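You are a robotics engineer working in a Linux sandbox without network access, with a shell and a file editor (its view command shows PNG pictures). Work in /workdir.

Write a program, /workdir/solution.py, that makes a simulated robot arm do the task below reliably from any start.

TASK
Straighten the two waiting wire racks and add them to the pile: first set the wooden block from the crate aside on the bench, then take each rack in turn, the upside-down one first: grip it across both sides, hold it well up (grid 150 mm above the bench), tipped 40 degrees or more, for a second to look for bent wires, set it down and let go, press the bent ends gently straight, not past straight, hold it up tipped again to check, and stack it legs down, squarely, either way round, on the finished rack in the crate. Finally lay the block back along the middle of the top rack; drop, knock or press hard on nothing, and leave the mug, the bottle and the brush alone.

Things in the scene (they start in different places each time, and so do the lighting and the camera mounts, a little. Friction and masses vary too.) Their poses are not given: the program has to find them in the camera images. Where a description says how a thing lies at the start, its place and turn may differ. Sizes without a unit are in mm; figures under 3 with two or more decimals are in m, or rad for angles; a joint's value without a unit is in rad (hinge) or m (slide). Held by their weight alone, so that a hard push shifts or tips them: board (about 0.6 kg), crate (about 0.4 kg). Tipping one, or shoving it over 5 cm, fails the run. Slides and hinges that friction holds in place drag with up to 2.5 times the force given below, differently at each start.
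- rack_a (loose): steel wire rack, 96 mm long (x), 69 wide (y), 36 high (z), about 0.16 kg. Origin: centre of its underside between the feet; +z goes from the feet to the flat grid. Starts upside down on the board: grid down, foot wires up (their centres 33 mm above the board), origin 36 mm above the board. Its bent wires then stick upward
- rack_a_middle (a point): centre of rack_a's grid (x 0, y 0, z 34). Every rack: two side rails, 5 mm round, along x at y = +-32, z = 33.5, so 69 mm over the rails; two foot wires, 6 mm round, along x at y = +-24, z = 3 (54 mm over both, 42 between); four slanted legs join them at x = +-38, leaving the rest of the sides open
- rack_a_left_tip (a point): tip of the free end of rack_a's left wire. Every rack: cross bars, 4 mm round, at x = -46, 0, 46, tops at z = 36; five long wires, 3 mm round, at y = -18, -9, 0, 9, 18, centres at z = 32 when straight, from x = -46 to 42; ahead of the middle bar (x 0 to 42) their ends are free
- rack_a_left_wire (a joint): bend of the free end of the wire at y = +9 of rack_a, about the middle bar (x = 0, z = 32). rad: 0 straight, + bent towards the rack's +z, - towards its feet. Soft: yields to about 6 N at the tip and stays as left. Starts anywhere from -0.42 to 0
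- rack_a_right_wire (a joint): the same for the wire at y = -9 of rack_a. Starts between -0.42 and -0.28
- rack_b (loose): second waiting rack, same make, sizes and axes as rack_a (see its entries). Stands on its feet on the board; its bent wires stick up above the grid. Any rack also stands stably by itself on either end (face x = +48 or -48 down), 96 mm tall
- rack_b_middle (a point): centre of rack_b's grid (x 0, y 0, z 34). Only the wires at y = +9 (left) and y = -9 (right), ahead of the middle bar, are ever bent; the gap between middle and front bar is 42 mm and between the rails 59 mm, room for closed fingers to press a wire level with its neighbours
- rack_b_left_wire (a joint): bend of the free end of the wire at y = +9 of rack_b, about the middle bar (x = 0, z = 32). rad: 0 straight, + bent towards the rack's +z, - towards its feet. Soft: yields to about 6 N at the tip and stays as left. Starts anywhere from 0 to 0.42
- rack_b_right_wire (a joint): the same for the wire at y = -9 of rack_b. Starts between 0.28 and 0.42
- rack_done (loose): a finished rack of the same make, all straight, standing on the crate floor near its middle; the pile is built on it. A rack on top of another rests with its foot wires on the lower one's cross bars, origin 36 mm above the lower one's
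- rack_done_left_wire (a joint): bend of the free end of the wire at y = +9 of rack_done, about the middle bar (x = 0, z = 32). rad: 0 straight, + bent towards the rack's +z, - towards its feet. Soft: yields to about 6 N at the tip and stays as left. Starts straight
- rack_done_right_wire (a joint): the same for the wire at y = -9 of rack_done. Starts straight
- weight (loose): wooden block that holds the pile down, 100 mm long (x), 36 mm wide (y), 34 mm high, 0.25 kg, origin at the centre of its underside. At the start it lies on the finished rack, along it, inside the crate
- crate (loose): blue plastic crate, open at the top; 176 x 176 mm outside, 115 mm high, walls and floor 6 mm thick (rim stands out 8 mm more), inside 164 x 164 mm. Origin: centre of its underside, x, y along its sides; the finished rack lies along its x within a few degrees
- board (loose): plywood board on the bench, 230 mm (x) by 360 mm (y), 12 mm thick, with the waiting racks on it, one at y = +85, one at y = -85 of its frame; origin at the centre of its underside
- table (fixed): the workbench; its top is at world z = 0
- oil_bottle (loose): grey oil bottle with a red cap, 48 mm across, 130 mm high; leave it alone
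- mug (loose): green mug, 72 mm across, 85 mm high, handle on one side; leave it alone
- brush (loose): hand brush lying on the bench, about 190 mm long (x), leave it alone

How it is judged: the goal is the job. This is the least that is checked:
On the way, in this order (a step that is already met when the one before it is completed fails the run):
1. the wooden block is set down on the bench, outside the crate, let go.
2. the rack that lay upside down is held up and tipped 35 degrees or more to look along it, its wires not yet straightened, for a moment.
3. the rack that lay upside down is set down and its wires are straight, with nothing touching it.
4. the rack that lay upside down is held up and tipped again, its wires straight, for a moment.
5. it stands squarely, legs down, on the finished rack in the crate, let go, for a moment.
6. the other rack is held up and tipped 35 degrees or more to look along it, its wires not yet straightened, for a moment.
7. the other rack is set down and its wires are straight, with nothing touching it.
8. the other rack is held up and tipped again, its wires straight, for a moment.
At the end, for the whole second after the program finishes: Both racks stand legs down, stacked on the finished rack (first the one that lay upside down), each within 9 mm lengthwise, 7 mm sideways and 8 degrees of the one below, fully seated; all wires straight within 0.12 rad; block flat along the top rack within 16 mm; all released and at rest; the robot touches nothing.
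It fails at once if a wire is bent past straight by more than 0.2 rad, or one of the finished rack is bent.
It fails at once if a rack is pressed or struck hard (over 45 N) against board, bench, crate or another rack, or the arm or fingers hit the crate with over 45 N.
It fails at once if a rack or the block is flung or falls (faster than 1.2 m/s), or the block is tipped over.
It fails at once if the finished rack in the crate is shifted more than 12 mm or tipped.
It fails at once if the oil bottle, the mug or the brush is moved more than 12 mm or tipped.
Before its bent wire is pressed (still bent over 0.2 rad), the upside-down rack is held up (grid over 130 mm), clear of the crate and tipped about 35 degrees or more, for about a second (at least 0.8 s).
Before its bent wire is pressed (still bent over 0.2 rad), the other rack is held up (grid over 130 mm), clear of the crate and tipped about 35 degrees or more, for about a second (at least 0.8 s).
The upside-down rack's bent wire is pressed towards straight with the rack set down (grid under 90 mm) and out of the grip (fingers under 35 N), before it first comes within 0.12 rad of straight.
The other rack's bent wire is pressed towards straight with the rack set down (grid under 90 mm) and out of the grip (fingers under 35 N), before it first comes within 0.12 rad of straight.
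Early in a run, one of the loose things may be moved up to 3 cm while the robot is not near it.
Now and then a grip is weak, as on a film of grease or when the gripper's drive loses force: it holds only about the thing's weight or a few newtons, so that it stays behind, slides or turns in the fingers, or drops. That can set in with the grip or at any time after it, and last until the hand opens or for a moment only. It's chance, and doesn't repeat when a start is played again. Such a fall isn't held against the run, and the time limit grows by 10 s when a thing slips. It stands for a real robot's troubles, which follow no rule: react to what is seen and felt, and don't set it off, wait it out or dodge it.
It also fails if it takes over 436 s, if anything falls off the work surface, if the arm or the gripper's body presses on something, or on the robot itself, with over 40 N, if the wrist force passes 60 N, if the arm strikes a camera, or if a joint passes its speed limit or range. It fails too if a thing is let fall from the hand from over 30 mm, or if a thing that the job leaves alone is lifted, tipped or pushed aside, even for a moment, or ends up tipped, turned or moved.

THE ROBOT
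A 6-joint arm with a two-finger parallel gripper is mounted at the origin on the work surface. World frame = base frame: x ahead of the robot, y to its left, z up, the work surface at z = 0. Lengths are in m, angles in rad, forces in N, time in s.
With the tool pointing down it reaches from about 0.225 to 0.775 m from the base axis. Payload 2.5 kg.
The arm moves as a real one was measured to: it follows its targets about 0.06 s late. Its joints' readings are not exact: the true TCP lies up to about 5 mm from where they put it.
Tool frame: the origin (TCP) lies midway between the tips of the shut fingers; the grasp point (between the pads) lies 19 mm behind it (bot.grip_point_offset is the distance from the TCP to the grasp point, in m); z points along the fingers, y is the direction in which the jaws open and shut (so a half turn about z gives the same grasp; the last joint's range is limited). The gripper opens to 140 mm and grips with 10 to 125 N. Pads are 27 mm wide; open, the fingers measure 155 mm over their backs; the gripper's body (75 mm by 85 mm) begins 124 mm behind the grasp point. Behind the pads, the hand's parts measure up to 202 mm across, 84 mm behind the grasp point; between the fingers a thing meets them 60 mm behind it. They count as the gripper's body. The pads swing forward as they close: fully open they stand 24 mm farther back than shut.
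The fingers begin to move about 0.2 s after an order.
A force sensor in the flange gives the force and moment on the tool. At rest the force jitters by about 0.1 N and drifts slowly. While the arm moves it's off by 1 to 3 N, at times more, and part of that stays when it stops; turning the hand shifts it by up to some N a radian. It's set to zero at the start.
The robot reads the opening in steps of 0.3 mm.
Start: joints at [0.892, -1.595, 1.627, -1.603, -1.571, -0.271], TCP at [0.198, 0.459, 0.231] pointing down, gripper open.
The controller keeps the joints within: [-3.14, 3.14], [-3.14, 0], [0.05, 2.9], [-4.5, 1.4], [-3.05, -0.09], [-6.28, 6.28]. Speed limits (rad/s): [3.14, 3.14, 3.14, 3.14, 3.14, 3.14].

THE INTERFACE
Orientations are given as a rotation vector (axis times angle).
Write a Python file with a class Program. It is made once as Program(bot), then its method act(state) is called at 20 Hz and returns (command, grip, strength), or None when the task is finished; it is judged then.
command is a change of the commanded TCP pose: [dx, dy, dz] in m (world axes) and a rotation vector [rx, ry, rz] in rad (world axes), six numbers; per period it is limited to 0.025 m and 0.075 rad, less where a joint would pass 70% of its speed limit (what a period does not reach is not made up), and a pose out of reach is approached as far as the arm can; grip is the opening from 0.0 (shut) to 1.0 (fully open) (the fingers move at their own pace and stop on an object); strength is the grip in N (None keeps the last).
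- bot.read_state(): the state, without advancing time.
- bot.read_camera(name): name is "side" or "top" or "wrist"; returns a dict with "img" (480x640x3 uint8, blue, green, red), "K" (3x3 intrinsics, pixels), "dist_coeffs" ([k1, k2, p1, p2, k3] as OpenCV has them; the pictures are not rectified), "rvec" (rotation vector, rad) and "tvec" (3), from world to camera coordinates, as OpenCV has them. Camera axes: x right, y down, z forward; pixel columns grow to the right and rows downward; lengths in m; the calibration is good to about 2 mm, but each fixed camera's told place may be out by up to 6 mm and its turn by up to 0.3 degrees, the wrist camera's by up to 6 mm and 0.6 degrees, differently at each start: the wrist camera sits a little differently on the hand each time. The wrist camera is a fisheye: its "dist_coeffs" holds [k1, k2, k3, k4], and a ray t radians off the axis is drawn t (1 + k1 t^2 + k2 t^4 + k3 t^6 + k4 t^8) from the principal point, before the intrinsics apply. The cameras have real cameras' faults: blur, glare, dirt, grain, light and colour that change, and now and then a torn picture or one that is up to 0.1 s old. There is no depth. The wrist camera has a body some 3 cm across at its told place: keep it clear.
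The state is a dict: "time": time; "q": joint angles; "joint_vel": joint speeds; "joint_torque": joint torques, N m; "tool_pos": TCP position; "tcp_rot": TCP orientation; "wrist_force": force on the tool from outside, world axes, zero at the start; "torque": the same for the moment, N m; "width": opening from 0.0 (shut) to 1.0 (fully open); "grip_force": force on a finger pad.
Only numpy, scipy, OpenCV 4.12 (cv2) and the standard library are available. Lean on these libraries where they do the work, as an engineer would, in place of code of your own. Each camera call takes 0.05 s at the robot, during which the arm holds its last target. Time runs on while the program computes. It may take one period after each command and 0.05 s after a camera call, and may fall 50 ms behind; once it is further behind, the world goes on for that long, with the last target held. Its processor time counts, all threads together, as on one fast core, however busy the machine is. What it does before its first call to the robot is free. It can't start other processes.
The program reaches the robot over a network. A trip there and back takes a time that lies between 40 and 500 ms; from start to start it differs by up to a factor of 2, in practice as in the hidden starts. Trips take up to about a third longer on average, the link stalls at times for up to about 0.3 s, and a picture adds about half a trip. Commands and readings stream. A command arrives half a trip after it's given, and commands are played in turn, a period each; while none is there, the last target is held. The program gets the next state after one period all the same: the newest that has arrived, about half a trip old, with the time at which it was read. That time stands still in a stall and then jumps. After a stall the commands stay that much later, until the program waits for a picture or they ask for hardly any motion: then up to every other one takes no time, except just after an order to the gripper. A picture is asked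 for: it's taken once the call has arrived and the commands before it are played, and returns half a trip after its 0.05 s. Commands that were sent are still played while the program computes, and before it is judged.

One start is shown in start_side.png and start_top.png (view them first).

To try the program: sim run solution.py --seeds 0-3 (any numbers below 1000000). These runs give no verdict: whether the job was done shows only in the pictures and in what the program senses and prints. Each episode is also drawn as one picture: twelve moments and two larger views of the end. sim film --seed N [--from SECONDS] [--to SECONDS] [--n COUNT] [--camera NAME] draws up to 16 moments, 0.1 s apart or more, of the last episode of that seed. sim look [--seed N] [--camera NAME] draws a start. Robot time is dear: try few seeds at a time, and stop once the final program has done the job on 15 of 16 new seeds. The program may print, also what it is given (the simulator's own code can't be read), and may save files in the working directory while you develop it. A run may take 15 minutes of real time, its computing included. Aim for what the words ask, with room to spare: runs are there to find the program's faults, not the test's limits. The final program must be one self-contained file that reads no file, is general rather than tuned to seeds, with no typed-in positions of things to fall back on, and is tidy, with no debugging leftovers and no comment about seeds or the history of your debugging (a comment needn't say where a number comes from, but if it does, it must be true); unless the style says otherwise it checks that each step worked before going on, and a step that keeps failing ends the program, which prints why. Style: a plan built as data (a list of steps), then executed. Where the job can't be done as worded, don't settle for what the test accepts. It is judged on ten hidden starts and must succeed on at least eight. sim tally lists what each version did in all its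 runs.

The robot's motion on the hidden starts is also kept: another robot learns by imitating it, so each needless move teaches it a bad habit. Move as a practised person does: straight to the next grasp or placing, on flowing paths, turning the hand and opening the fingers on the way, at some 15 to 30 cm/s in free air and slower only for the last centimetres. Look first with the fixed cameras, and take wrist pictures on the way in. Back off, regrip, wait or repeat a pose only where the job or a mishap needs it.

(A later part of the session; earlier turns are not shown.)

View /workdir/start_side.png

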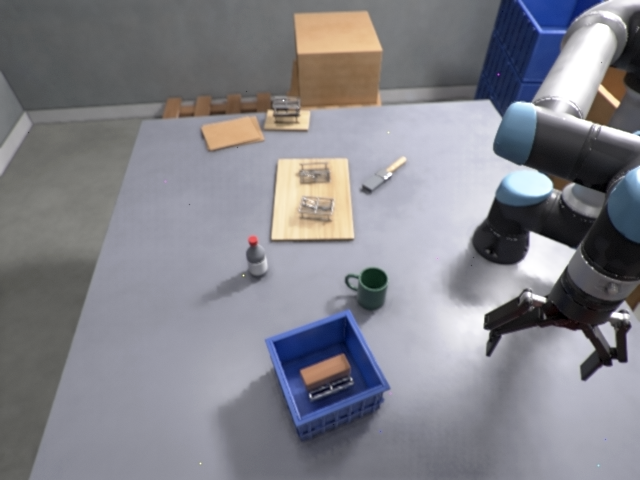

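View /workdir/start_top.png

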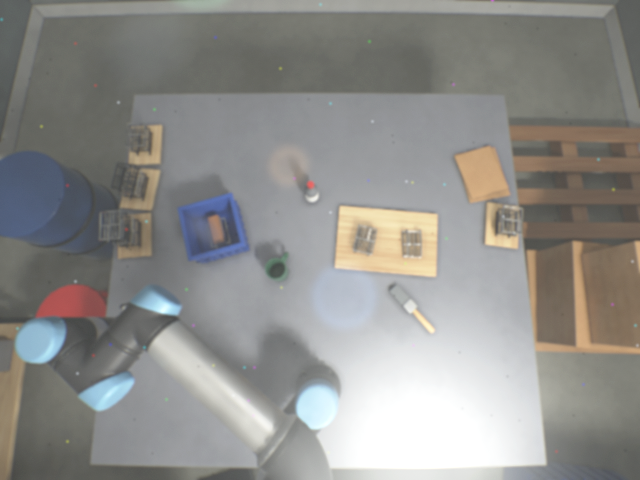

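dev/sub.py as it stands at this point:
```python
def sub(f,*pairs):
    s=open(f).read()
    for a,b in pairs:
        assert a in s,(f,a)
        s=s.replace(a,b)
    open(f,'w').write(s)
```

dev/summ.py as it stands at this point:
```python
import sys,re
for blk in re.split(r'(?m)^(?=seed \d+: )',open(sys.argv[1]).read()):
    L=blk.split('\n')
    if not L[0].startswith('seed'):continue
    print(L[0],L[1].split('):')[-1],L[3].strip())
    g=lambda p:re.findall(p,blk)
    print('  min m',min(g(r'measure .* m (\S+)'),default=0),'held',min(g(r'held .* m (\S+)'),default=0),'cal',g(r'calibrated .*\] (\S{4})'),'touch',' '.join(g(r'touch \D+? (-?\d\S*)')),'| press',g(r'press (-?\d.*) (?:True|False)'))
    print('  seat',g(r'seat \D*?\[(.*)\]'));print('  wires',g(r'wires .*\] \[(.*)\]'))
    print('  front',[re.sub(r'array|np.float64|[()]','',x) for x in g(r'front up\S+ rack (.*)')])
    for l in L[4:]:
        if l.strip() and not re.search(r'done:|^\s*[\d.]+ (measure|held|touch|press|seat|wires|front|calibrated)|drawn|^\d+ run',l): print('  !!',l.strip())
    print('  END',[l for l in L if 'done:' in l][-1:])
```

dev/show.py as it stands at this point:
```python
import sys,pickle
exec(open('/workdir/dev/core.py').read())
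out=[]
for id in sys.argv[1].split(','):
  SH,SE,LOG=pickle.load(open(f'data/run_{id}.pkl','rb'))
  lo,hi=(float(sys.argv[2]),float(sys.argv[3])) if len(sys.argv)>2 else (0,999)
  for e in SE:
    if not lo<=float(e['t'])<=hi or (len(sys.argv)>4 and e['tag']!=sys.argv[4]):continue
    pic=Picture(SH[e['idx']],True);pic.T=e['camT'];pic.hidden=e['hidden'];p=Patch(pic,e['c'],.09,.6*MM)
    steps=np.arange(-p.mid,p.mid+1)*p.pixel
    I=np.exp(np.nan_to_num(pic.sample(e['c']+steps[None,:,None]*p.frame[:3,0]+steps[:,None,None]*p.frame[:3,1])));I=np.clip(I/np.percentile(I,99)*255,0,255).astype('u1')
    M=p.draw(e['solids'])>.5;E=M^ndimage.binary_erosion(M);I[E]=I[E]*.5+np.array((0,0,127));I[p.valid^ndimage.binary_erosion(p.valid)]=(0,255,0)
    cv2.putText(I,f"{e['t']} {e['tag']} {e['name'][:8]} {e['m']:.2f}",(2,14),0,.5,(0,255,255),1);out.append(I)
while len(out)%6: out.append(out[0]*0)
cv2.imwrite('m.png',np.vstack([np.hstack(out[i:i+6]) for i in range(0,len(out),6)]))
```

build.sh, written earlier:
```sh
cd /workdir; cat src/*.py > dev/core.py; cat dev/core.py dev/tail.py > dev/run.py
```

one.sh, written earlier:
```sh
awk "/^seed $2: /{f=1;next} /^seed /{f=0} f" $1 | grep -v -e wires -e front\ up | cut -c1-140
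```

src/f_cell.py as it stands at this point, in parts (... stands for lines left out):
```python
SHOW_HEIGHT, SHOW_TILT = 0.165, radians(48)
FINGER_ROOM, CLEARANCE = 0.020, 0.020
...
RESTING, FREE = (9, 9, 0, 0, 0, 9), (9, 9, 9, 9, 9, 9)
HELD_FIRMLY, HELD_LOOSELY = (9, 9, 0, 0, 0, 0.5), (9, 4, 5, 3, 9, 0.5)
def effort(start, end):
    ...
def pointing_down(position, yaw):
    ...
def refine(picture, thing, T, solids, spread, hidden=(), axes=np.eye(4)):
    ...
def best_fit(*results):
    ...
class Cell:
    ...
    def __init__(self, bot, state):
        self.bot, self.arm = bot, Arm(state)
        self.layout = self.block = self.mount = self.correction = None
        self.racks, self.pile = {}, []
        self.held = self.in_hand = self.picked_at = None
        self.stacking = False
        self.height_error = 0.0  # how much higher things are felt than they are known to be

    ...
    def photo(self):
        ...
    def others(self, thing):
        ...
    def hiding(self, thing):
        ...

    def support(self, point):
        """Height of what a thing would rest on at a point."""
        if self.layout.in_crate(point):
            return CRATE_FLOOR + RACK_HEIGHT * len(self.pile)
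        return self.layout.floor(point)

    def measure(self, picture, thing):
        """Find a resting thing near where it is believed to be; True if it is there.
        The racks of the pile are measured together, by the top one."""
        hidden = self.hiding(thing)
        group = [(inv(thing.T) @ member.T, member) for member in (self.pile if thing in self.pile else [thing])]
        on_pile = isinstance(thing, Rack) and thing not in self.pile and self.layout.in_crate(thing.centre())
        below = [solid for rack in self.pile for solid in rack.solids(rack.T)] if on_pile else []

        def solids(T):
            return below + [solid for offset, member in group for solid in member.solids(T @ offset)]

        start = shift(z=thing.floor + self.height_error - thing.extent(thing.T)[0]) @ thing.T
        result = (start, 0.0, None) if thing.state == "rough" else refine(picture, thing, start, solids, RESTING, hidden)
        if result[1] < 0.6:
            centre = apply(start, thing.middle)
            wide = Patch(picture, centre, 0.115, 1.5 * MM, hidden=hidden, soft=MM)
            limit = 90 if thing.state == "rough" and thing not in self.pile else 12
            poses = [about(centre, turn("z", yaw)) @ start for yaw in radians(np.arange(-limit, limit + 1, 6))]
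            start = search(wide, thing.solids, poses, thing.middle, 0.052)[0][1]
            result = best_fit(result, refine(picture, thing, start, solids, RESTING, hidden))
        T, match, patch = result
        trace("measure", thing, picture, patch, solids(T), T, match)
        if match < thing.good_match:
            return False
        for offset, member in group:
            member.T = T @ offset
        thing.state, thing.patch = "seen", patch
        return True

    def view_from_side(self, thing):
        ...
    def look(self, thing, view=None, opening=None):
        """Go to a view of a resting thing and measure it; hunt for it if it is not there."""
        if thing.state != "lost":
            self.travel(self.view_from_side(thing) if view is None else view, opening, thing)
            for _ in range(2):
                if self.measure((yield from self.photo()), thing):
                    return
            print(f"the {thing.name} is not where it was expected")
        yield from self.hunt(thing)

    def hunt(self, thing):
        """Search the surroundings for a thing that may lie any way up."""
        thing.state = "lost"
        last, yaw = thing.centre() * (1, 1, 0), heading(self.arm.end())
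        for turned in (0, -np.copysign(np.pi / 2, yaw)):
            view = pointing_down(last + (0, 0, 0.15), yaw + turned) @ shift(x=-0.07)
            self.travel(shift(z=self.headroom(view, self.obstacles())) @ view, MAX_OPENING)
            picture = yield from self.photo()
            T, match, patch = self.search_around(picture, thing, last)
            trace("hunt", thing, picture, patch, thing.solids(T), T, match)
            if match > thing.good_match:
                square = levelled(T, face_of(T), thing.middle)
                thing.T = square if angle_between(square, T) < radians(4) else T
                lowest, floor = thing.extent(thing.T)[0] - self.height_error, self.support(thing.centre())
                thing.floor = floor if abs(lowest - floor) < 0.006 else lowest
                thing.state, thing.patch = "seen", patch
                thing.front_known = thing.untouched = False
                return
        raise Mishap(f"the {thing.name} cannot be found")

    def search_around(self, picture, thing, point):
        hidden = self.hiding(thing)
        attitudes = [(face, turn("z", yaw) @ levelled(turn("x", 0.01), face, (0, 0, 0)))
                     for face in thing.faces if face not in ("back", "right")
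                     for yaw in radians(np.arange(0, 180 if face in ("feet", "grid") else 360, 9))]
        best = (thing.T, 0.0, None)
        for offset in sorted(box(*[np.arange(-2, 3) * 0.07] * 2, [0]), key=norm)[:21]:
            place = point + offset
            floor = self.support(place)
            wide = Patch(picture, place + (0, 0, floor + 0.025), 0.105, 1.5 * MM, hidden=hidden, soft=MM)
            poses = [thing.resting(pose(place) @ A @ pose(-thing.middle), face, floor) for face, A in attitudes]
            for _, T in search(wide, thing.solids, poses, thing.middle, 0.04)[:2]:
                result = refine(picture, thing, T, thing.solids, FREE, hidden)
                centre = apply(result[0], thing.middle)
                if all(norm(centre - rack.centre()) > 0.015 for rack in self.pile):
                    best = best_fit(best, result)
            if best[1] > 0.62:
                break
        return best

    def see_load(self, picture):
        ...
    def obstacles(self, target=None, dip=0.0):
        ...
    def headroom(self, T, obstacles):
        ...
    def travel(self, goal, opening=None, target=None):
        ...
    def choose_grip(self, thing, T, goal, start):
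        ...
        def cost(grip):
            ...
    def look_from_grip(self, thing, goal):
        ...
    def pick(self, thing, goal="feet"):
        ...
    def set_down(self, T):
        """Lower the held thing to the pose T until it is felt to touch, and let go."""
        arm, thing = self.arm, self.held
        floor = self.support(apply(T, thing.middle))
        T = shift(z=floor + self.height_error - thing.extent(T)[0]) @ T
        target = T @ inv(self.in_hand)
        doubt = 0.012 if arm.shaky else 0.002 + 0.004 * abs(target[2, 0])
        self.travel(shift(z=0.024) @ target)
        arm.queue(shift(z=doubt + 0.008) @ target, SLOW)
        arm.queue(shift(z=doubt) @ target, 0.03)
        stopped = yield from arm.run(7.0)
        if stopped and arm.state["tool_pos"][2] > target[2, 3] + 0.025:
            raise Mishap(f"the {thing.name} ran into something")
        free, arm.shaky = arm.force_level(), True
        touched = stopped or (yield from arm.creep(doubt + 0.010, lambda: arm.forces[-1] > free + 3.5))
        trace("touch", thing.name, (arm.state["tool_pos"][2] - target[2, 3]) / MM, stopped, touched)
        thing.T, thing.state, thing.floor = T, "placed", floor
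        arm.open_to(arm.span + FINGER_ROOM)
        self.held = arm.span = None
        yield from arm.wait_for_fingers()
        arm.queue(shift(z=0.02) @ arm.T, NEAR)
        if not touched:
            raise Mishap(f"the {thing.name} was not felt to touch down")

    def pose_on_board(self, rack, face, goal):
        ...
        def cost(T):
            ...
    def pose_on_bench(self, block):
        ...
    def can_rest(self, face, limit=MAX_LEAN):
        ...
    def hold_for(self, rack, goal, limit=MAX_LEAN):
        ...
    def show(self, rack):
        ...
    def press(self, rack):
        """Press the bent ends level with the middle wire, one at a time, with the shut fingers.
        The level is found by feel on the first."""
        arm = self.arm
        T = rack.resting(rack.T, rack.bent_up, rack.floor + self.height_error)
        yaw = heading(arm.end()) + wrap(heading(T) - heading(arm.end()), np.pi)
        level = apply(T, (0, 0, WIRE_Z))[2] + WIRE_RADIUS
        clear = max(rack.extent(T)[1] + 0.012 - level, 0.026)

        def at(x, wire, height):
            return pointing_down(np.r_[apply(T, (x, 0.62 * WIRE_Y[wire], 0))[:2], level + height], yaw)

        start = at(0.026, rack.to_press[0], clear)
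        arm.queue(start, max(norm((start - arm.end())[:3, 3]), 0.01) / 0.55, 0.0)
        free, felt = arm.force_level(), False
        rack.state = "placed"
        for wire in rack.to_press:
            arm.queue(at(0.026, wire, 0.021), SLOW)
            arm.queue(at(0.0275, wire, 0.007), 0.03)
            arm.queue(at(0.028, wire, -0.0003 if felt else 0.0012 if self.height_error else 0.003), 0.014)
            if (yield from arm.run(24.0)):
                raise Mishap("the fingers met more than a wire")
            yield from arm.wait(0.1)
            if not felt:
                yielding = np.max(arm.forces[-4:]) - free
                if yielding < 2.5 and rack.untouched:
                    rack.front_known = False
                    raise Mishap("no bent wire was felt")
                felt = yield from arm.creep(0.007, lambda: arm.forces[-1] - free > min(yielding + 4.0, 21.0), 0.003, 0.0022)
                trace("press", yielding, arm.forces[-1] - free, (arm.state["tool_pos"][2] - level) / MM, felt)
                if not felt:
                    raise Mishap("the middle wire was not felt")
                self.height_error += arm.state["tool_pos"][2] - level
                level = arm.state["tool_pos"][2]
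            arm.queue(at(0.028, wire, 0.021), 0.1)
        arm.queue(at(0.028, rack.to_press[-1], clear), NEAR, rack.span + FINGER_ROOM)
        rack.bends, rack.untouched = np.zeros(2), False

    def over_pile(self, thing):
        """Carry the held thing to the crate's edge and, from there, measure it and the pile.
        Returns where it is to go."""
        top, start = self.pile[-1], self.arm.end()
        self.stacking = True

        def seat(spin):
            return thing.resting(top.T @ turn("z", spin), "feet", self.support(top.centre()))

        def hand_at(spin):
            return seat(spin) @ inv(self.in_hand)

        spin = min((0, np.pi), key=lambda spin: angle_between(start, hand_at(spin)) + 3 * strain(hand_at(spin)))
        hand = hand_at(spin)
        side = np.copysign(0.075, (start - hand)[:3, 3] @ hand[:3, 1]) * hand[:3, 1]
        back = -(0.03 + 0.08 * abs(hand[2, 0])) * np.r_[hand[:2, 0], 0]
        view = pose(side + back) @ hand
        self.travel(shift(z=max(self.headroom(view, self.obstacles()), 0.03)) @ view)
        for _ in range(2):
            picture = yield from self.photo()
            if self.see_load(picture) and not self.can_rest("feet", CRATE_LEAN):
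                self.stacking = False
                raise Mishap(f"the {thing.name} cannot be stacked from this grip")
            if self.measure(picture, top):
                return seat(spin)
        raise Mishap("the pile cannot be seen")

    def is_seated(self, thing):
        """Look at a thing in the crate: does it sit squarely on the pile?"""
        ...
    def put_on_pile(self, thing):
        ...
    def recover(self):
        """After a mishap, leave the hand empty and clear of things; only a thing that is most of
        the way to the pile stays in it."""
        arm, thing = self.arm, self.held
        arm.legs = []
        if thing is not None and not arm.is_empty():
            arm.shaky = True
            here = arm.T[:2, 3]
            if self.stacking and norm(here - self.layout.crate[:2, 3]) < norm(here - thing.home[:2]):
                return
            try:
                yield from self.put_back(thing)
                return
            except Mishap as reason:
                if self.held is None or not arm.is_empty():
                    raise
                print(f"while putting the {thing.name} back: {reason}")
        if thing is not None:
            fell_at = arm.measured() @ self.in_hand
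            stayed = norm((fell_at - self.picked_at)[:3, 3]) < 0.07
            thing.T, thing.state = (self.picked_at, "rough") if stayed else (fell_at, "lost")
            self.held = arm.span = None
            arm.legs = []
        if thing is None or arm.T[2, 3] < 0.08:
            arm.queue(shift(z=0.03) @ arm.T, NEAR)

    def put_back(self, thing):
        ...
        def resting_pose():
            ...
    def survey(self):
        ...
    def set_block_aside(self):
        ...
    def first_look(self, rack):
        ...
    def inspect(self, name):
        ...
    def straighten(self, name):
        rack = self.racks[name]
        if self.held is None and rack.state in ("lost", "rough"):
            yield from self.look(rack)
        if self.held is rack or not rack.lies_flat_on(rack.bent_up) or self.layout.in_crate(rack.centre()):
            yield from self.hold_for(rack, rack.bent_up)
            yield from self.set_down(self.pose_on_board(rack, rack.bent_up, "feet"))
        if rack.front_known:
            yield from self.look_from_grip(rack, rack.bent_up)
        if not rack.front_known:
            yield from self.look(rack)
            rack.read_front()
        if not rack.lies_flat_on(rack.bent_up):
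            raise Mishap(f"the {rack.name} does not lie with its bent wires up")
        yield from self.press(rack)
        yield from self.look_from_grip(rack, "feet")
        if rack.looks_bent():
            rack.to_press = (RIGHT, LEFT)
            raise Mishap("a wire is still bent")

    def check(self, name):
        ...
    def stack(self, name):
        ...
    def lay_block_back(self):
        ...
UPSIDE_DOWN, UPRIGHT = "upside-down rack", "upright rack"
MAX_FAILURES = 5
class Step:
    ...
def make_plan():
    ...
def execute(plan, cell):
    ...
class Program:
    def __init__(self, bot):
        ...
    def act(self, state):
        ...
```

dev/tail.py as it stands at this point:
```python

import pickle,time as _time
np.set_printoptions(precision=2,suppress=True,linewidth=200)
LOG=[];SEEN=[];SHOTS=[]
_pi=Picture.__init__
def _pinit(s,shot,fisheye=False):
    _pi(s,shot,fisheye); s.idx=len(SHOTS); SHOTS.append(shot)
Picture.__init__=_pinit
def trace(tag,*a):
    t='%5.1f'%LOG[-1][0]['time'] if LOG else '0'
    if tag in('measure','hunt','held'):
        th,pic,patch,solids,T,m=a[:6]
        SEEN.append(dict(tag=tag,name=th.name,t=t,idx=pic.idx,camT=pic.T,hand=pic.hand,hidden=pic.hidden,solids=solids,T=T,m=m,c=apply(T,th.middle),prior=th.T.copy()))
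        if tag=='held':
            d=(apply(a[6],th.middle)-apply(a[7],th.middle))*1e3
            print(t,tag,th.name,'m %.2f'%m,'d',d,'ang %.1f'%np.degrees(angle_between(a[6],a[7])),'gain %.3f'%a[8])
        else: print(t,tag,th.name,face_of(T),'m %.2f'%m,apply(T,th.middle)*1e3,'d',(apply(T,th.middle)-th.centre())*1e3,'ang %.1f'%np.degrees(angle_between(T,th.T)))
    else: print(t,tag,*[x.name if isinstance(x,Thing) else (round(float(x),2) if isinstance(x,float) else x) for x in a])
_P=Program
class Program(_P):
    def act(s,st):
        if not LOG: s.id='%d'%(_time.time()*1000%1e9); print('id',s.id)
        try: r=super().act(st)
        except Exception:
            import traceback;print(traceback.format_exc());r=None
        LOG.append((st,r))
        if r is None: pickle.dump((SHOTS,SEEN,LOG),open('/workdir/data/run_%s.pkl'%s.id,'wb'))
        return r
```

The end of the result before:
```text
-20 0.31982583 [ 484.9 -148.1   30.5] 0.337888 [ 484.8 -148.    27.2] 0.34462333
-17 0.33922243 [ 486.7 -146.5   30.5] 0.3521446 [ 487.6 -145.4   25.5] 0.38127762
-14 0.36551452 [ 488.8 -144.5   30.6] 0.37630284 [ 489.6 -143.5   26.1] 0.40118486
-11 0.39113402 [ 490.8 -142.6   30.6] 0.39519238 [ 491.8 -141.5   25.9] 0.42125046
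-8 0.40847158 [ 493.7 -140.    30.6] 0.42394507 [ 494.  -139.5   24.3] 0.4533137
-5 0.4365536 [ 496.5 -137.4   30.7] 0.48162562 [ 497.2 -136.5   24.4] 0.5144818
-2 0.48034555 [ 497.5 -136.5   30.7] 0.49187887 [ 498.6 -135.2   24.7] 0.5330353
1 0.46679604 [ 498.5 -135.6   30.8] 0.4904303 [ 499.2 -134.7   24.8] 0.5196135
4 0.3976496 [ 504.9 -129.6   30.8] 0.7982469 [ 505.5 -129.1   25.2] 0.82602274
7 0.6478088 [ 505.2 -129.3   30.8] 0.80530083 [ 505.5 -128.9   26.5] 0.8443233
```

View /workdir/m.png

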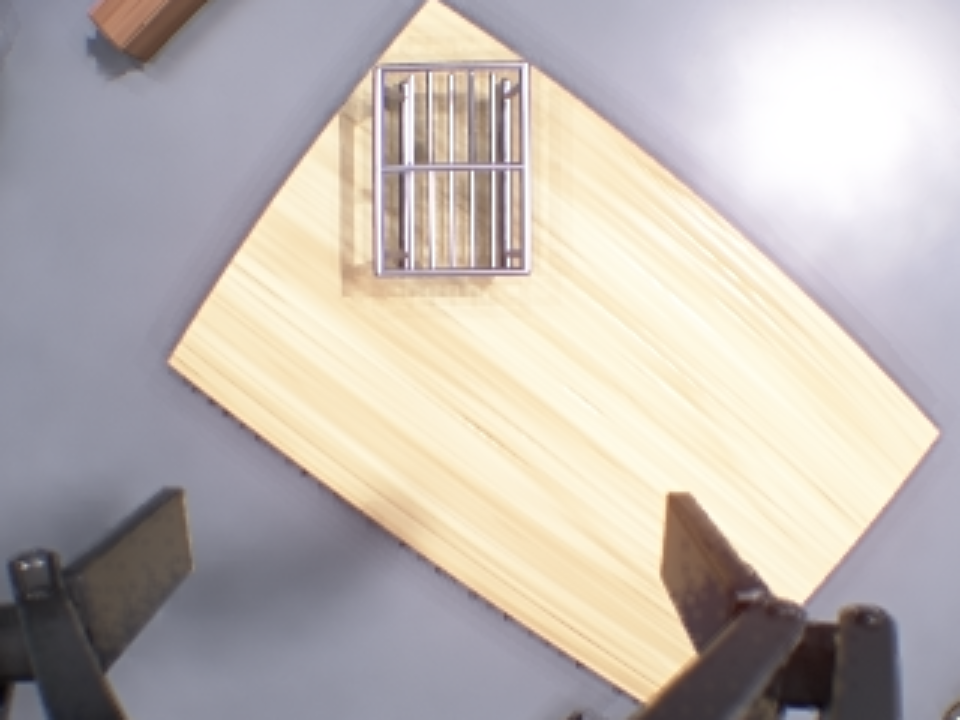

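```bash
cd /workdir; python3 - <<'E'
import sys;sys.path.insert(0,'dev')
from sub import sub
sub('src/f_cell.py',
("        self.height_error = 0.0  # how much higher things are felt than they are known to be\n","        self.level_error = self.lean_error = 0.0\n"),
('''    def measure(self, picture, thing):''','''    def height_error(self, hand):
        """How much higher than it is a surface seems to the hand at this attitude. The joints'
        readings are not exact; both parts of the error are learned by touch along the way."""
        return self.level_error - self.lean_error * hand[2, 0]

    def measure(self, picture, thing):'''),
('''        start = shift(z=thing.floor + self.height_error - thing.extent(thing.T)[0]) @ thing.T
        result = (start, 0.0, None) if thing.state == "rough" else refine(picture, thing, start, solids, RESTING, hidden)
        if result[1] < 0.6:
            centre = apply(start, thing.middle)
            wide = Patch(picture, centre, 0.115, 1.5 * MM, hidden=hidden, soft=MM)
            limit = 90 if thing.state == "rough" and thing not in self.pile else 12
            poses = [about(centre, turn("z", yaw)) @ start for yaw in radians(np.arange(-limit, limit + 1, 6))]
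            start = search(wide, thing.solids, poses, thing.middle, 0.052)[0][1]
            result = best_fit(result, refine(picture, thing, start, solids, RESTING, hidden))
        T, match, patch = result
''','''        believed = shift(z=thing.floor + self.height_error(picture.hand) - thing.extent(thing.T)[0]) @ thing.T
        centre = apply(believed, thing.middle)
        limit = 12 if thing in self.pile else 90 if thing.state == "rough" else 24
        poses = [about(centre, turn("z", yaw)) @ believed for yaw in radians(np.arange(-limit, limit + 1, 6))]
        wide = Patch(picture, centre, 0.115, 1.5 * MM, hidden=hidden, soft=MM)
        starts = [search(wide, thing.solids, poses, thing.middle, 0.052)[0][1]]
        if thing.state != "rough" and norm(apply(starts[0], thing.middle) - centre) > 0.003:
            starts.append(believed)
        T, match, patch = best_fit(*(refine(picture, thing, start, solids, RESTING, hidden) for start in starts))
'''),
('''        if thing.state != "lost":
            self.travel(self.view_from_side(thing) if view is None else view, opening, thing)
            for _ in range(2):
                if self.measure((yield from self.photo()), thing):
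                    return
            print(f"the {thing.name} is not where it was expected")
        yield from self.hunt(thing)
''','''        for _ in range(2):
            if thing.state == "lost":
                yield from self.hunt(thing)
                view = None
            self.travel(self.view_from_side(thing) if view is None else view, opening, thing)
            for _ in range(2):
                if self.measure((yield from self.photo()), thing):
                    return
            print(f"the {thing.name} is not where it was expected")
            thing.state = "lost"
        raise Mishap(f"the {thing.name} cannot be made out")
'''),
('''        thing.state = "lost"
        last, yaw''','''        last, yaw'''),
('''thing.extent(thing.T)[0] - self.height_error, self.support(thing.centre())
                thing.floor = floor if abs(lowest - floor) < 0.006 else lowest
                thing.state, thing.patch = "seen", patch
''','''thing.extent(thing.T)[0] - self.level_error, self.support(thing.centre())
                thing.floor = floor if abs(lowest - floor) < 0.009 else lowest
                thing.state = "placed"
'''),
("0.105, 1.5 * MM, hidden=hidden, soft=MM)\n            poses = [thing.resting","0.115, 1.5 * MM, hidden=hidden, soft=MM)\n            poses = [thing.resting"),
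("thing.middle, 0.04)[:2]","thing.middle, 0.052)[:2]"),("best[1] > 0.62","best[1] > 0.68"),
("T = shift(z=floor + self.height_error - thing.extent(T)[0]) @ T","T = shift(z=floor + self.height_error(T @ inv(self.in_hand)) - thing.extent(T)[0]) @ T"),
('''        free, arm.shaky = arm.force_level(), True
''','''        sound, free = not (arm.shaky or stopped), arm.force_level()
        arm.shaky = True  # the pad force is bound to waver on touching
'''),
('''        trace("touch", thing.name, (arm.state["tool_pos"][2] - target[2, 3]) / MM, stopped, touched)
''','''        early = arm.state["tool_pos"][2] - target[2, 3]
        trace("touch", thing.name, early / MM, stopped, touched)
        if sound and touched and abs(target[2, 0]) > 0.6:
            self.lean_error = np.clip(self.lean_error - 0.65 * early / target[2, 0], -0.004, 0.004)
'''),
("rack.floor + self.height_error)","rack.floor + self.level_error)"),
("0.0012 if self.height_error else","0.0016 if self.level_error else"),
("self.height_error += arm","self.level_error += arm"),
('(self.picked_at, "rough") if stayed','(self.picked_at, "placed") if stayed'),
('''        if self.held is None and rack.state in ("lost", "rough"):
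''','''        if self.held is None and rack.state == "lost":
'''),
('''        if not rack.front_known:
            yield from self.look(rack)
            rack.read_front()
''','''        if not rack.front_known:
            if rack.state != "seen":
                yield from self.look(rack)
            rack.read_front()
'''),
('''        if rack.front_known:
            yield from self.look_from_grip''','''        if rack.front_known and rack.state != "seen":
            yield from self.look_from_grip'''),
)
E
sh dev/build.sh; sed -i 's/s.since<3/s.since<6/' dev/inj.py
i=0; for c in "(2,2.2)" "(3,2.0)" "(4,1.5)" "(4,4.6)"; do i=$((i+1)); (cat dev/run.py; echo "CASES=[$c]"; cat dev/inj.py) > dev/x$i.py; sim run dev/x$i.py --seeds $((30+i)) > logx$i.txt & done; wait; cat logx?.txt > log3.txt;  python3 dev/summ.py log3.txt
```

```text
seed 31: ran (93.95 s, 1.0 s of it while the program computed)  {'wrist_N': 21.17, 'joint_speed': 0.52} id 227281754
  min m 0.24 held 0.59 cal ['0.82'] touch -0.08 -0.05 3.41 -0.43 0.12 0.03 -0.5 | press ['10.32 14.48 1.43', '6.59 12.29 -0.29']
  seat ['2.16 0.14 1.56 0.23 0.  ', '1.39 0.01 0.   0.15 0.  ', '0.03 0.38 0.   0.16 0.  ']
  wires ['-0.02 -0.38', '-0.06 -0.66', ' 0.11 -0.28', '-0.06 -1.14']
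  front ['[[-0.08, -0.28], 0.563, [-0.08, -0.28], 0.523] 1, 0', '[[-0., -0.], 0.703, [-0.  , -0.16], 0.751] 1, 0', '[[0.2 , 0.28], 0.77, [0.44, 0.28], 0.642] 1, 0']
  !! INJECT 2 2.2 15.85 [ 0.47 -0.42  0.17]
  !! 16.3 s  inspect the upside-down rack: the grip has given way
  !! while putting the upside-down rack back: it has slipped out of the fingers
  !! 17.9 hunt upside-down rack grid m 0.74 [ 531.4  -424.44   29.24] d [  57.79   -3.15 -146.13] ang 154.9
  END ['     92.4 s  done: lay the block back']
seed 32: ran (104.43 s, 1.65 s of it while the program computed)  {'wrist_N': 26.18, 'joint_speed': 0.5} id 227281754
  min m 0.60 held 0.57 cal ['0.89'] touch -0.02 0.12 2.73 -0.39 0.16 1.56 -0.73 | press ['13.13 17.17 1.4', '15.55 20.38 -0.5']
  seat ['0.95 0.56 1.26 0.03 0.  ', '4.26 0.04 0.   0.04 0.  ', '0.68 0.02 0.   0.04 0.  ']
  wires [' 0.   -0.59', '-1.13 -0.18', '-1.87 -0.36', '-2.17 -1.03']
  front ['[[-0.2 , -0.28], 0.751, [-0.  , -0.28], 0.545] 1, 0', '[[0.32, 0.28], 0.776, [-0.04,  0.28], 0.631] 1, 0']
  !! INJECT 3 2.0 32.95 [ 0.54 -0.38  0.17]
  !! 33.5 s  check the upside-down rack: the grip has given way
  !! while putting the upside-down rack back: it has slipped out of the fingers
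  !! 34.9 hunt upside-down rack grid m 0.87 [ 481.1  -353.72   31.45] d [ -47.77   27.51 -143.91] ang 177.8
  !! 93.6 s  lay the block back: the grip has given way
  !! while putting the block back: it has slipped out of the fingers
  END ['    102.9 s  done: lay the block back']
seed 33: ran (98.62 s, 1.49 s of it while the program computed)  {'wrist_N': 33.56, 'joint_speed': 0.54} id 227281761
  min m 0.68 held 0.52 cal ['0.91'] touch -0.05 0.11 2.89 1.19 0.1 -0.3 -0.43 | press ['14.55 19.76 0.83', '14.08 18.24 0.33']
  seat ['1.06 0.01 0.   0.03 0.  ', '0.17 0.08 0.   0.02 0.  ', '0.87 0.35 0.   0.24 0.  ']
  wires ['-0.08 -0.64', '-0.11 -1.01', '-1.87 -0.53', '-1.02 -0.58']
  front ['[[-0.04, -0.28], 0.734, [-0.  , -0.28], 0.614] 1, 0', '[[0.16, 0.36], 0.819, [0.  , 0.28], 0.669] 1, 0']
  !! INJECT 4 1.5 41.0833 [ 0.46 -0.02  0.12]
  !! 41.6 s  stack the upside-down rack: the grip has given way
  !! 42.0 s  stack the upside-down rack: it has slipped out of the fingers
  !! 43.0 hunt upside-down rack feet m 0.77 [477.79 168.35  24.28] d [  -5.3   -49.02 -131.24] ang 28.0
  !! the upside-down rack has slipped in the fingers
  END ['     97.1 s  done: lay the block back']
seed 34: ran (88.75 s, 1.2 s of it while the program computed)  {'wrist_N': 27.42, 'joint_speed': 0.52} id 227281753
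  min m 0.30 held 0.51 cal ['0.91'] touch 0.32 0.15 3.82 4.02 0.01 -0.31 -0.92 | press ['15.79 20.36 1.34', '15.61 20.24 -0.53']
  seat ['3.58 1.58 1.76 0.33 0.  ', '0.98 0.79 0.   0.36 0.  ', '0.94 0.82 0.   0.43 0.  ']
  wires ['-0.04 -0.71', '-0.26 -1.33', '-1.08 -0.08', '-1.29 -0.83']
  front ['[[-0.44, -0.44], 0.689, [-0.  , -0.28], 0.596] 1, 0', '[[0.4 , 0.32], 0.799, [0.04, 0.28], 0.64] 1, 0']
  !! INJECT 4 4.6 44.9417 [0.47 0.27 0.09]
  END ['     87.2 s  done: lay the block back']
```

```bash
cd /workdir; sh dev/one.sh log3.txt 31 | sed -n '9,34p'; sh dev/one.sh log3.txt 32 | sed -n '34,62p'; sh dev/one.sh log3.txt 33 | sed -n '20,40p';sh dev/one.sh log3.txt 34 | sed -n '22,34p'; sed -i "s/s.id='%d'%(_time.time()\*1000%1e9)/s.id='%d'%(_time.time()*1e5%1e11)/" dev/tail.py; python3 dev/show.py 227281754,227281761 9 60; sim film --seed 33 --from 40.5 --to 52 --n 16
```

View /workdir/m.png

```text
      8.9 s  done: set the block aside
     11.1 measure upside-down rack grid m 0.56 [ 485.11 -420.57   30.  ] d [-10.26  -7.73   0.  ] ang 3.5
     11.1 measure upside-down rack feet m 0.24 [ 486.76 -426.94   30.  ] d [ 1.65 -6.36 -0.  ] ang 0.2
     14.9 held upside-down rack m 0.73 d [ 1.63  0.67 -3.57] ang 1.0 gain 0.047
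    INJECT 2 2.2 15.85 [ 0.47 -0.42  0.17]
     16.3 s  inspect the upside-down rack: the grip has given way
    while putting the upside-down rack back: it has slipped out of the fingers
     17.9 hunt upside-down rack grid m 0.74 [ 531.4  -424.44   29.24] d [  57.79   -3.15 -146.13] ang 154.9
     19.5 measure upside-down rack grid m 0.66 [ 533.11 -423.66   30.  ] d [1.72 0.79 0.76] ang 1.7
     22.9 held upside-down rack m 0.69 d [ 1.15  0.55 -3.85] ang 1.4 gain 0.073
     24.2 s  done: inspect the upside-down rack
     26.6 touch upside-down rack -0.05 False True
     28.0 measure upside-down rack grid m 0.64 [ 485.26 -421.99   30.  ] d [ 0.16 -1.41  0.  ] ang 0.3
     32.0 press 10.32 14.48 1.43 True
     35.4 measure upside-down rack grid m 0.83 [ 484.16 -421.43   31.43] d [-1.1   0.56  1.43] ang 1.4
     35.9 s  done: straighten the upside-down rack
     38.6 held upside-down rack m 0.82 d [0.71 0.67 0.  ] ang 0.4 gain 0.026
     40.0 s  done: check the upside-down rack
     42.2 touch upside-down rack 3.41 False True
     44.8 measure upside-down rack front m 0.58 [ 482.2  -418.28   58.71] d [-2.91  2.29 -2.71] ang 0.0
     49.7 held upside-down rack m 0.59 d [0.65 0.22 0.  ] ang 0.2 gain 0.000
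     49.7 measure finished rack feet m 0.71 [617.07 329.04  26.99] d [0.68 3.38 2.99] ang 0.5
     53.1 touch upside-down rack -0.43 False True
     55.0 measure upside-down rack feet m 0.75 [619.23 328.92  61.43] d [ 2.16 -0.12 -1.57] ang 0.2
     55.0 seat upside-down rack [2.16 0.14 1.56 0.23 0.  ]
     55.4 s  done: stack the upside-down rack
     61.1 measure upright rack feet m 0.70 [ 517.52 -201.82   31.4 ] d [  0.31 -14.33   1.4 ] ang 1.1
     65.1 held upright rack m 0.76 d [-0.12  0.2  -0.  ] ang 0.1 gain 0.005
     66.5 s  done: inspect the upright rack
     69.1 touch upright rack 0.16 False True
     70.3 measure upright rack feet m 0.83 [ 517.95 -202.27   31.4 ] d [ 0.42 -0.45 -0.  ] ang 0.1
     75.0 press 15.55 20.38 -0.5 True
     78.0 measure upright rack feet m 0.83 [ 516.67 -203.65   30.9 ] d [-1.28 -1.38 -0.5 ] ang 0.1
     78.6 s  done: straighten the upright rack
     81.3 held upright rack m 0.76 d [-0.14  0.2  -0.  ] ang 0.5 gain 0.003
     82.8 s  done: check the upright rack
     85.0 held upright rack m 0.60 d [-2.25  0.31  0.  ] ang 0.1 gain 0.018
     85.0 measure upside-down rack feet m 0.66 [535.75 375.62  60.9 ] d [ 0.14  0.73 -0.5 ] ang 0.1
     87.7 touch upright rack 1.56 False True
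     88.8 measure upright rack feet m 0.75 [531.48 375.77  96.9 ] d [-4.26  0.15 -0.  ] ang 0.0
     88.8 seat upright rack [4.26 0.04 0.   0.04 0.  ]
     89.4 s  done: stack the upright rack
     90.6 measure block feet m 0.91 [555.92 154.35  17.9 ] d [ 0.92 -0.65  0.9 ] ang 0.1
     93.6 s  lay the block back: the grip has given way
    while putting the block back: it has slipped out of the fingers
     94.5 measure block feet m 0.92 [555.86 159.69  17.9 ] d [-0.06  5.34 -0.  ] ang 0.5
     98.1 held block m 0.66 d [-0.62  0.17 -0.  ] ang 0.4 gain 0.026
     98.1 measure upright rack feet m 0.60 [531.77 376.49  96.91] d [0.28 0.72 0.  ] ang 0.2
    101.2 touch block -0.73 False True
    102.3 measure block feet m 0.80 [531.08 376.54 131.9 ] d [-0.68  0.05 -0.  ] ang 0.0
    102.3 seat block [0.68 0.02 0.   0.04 0.  ]
    102.9 s  done: lay the block back
     35.0 touch upside-down rack 2.89 False True
     37.5 measure upside-down rack front m 0.71 [ 442.02 -238.86   58.53] d [-4.66  2.31 -2.3 ] ang 0.3
    INJECT 4 1.5 41.0833 [ 0.46 -0.02  0.12]
     41.6 s  stack the upside-down rack: the grip has given way
     42.0 s  stack the upside-down rack: it has slipped out of the fingers
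     43.0 hunt upside-down rack feet m 0.77 [477.79 168.35  24.28] d [  -5.3   -49.02 -131.24] ang 28.0
     44.8 measure upside-down rack feet m 0.78 [476.13 168.58  18.83] d [-1.66  0.23 -5.45] ang 0.4
     48.8 held upside-down rack m 0.59 d [ 0.87  0.09 -2.34] ang 5.8 gain 0.048
    the upside-down rack has slipped in the fingers
     48.8 measure finished rack feet m 0.86 [562.52 339.66  24.83] d [0.43 0.97 0.83] ang 0.4
     54.1 touch upside-down rack 1.19 False True
     55.5 measure upside-down rack feet m 0.74 [561.48 339.89  60.83] d [-1.04  0.24 -0.27] ang 0.0
     55.5 seat upside-down rack [1.06 0.01 0.   0.03 0.  ]
     56.0 s  done: stack the upside-down rack
     58.7 measure upright rack feet m 0.77 [ 445.49 -411.81   30.83] d [-1.15 -3.61  0.83] ang 3.5
     62.5 held upright rack m 0.71 d [-0.22  0.34 -0.  ] ang 0.1 gain 0.002
     64.0 s  done: inspect the upright rack
     66.6 touch upright rack 0.1 False True
     67.7 measure upright rack feet m 0.86 [ 445.5  -412.33   30.83] d [ 0.01 -0.52 -0.  ] ang 0.4
     72.4 press 14.08 18.24 0.33 True
     75.3 measure upright rack feet m 0.86 [ 444.14 -412.73   31.15] d [-1.36 -0.4   0.33] ang 0.2
     38.2 measure upside-down rack front m 0.76 [ 557.35 -338.18   58.3 ] d [-3.88  1.5  -3.04] ang 0.3
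     42.9 held upside-down rack m 0.51 d [ 1.7  -0.04 -0.  ] ang 0.7 gain 0.021
     42.9 measure finished rack feet m 0.87 [483.   274.07  27.1 ] d [0.27 0.63 3.1 ] ang 0.4
    INJECT 4 4.6 44.9417 [0.47 0.27 0.09]
     45.5 touch upside-down rack 4.02 False True
     47.1 measure upside-down rack feet m 0.87 [486.8  273.14  61.34] d [ 3.8  -0.93 -1.76] ang 0.3
     47.1 seat upside-down rack [3.58 1.58 1.76 0.33 0.  ]
     47.7 s  done: stack the upside-down rack
     49.4 measure upright rack feet m 0.72 [ 501.72 -174.76   31.34] d [-0.4  -1.77  1.34] ang 3.7
     53.3 held upright rack m 0.79 d [-0.76 -0.04 -0.  ] ang 0.0 gain 0.008
     54.8 s  done: inspect the upright rack
     57.3 touch upright rack 0.01 False True
     58.6 measure upright rack feet m 0.81 [ 501.8  -176.05   31.34] d [ 0.08 -1.3  -0.  ] ang 0.1
picture: /workdir/pics/part_0_33.png
```

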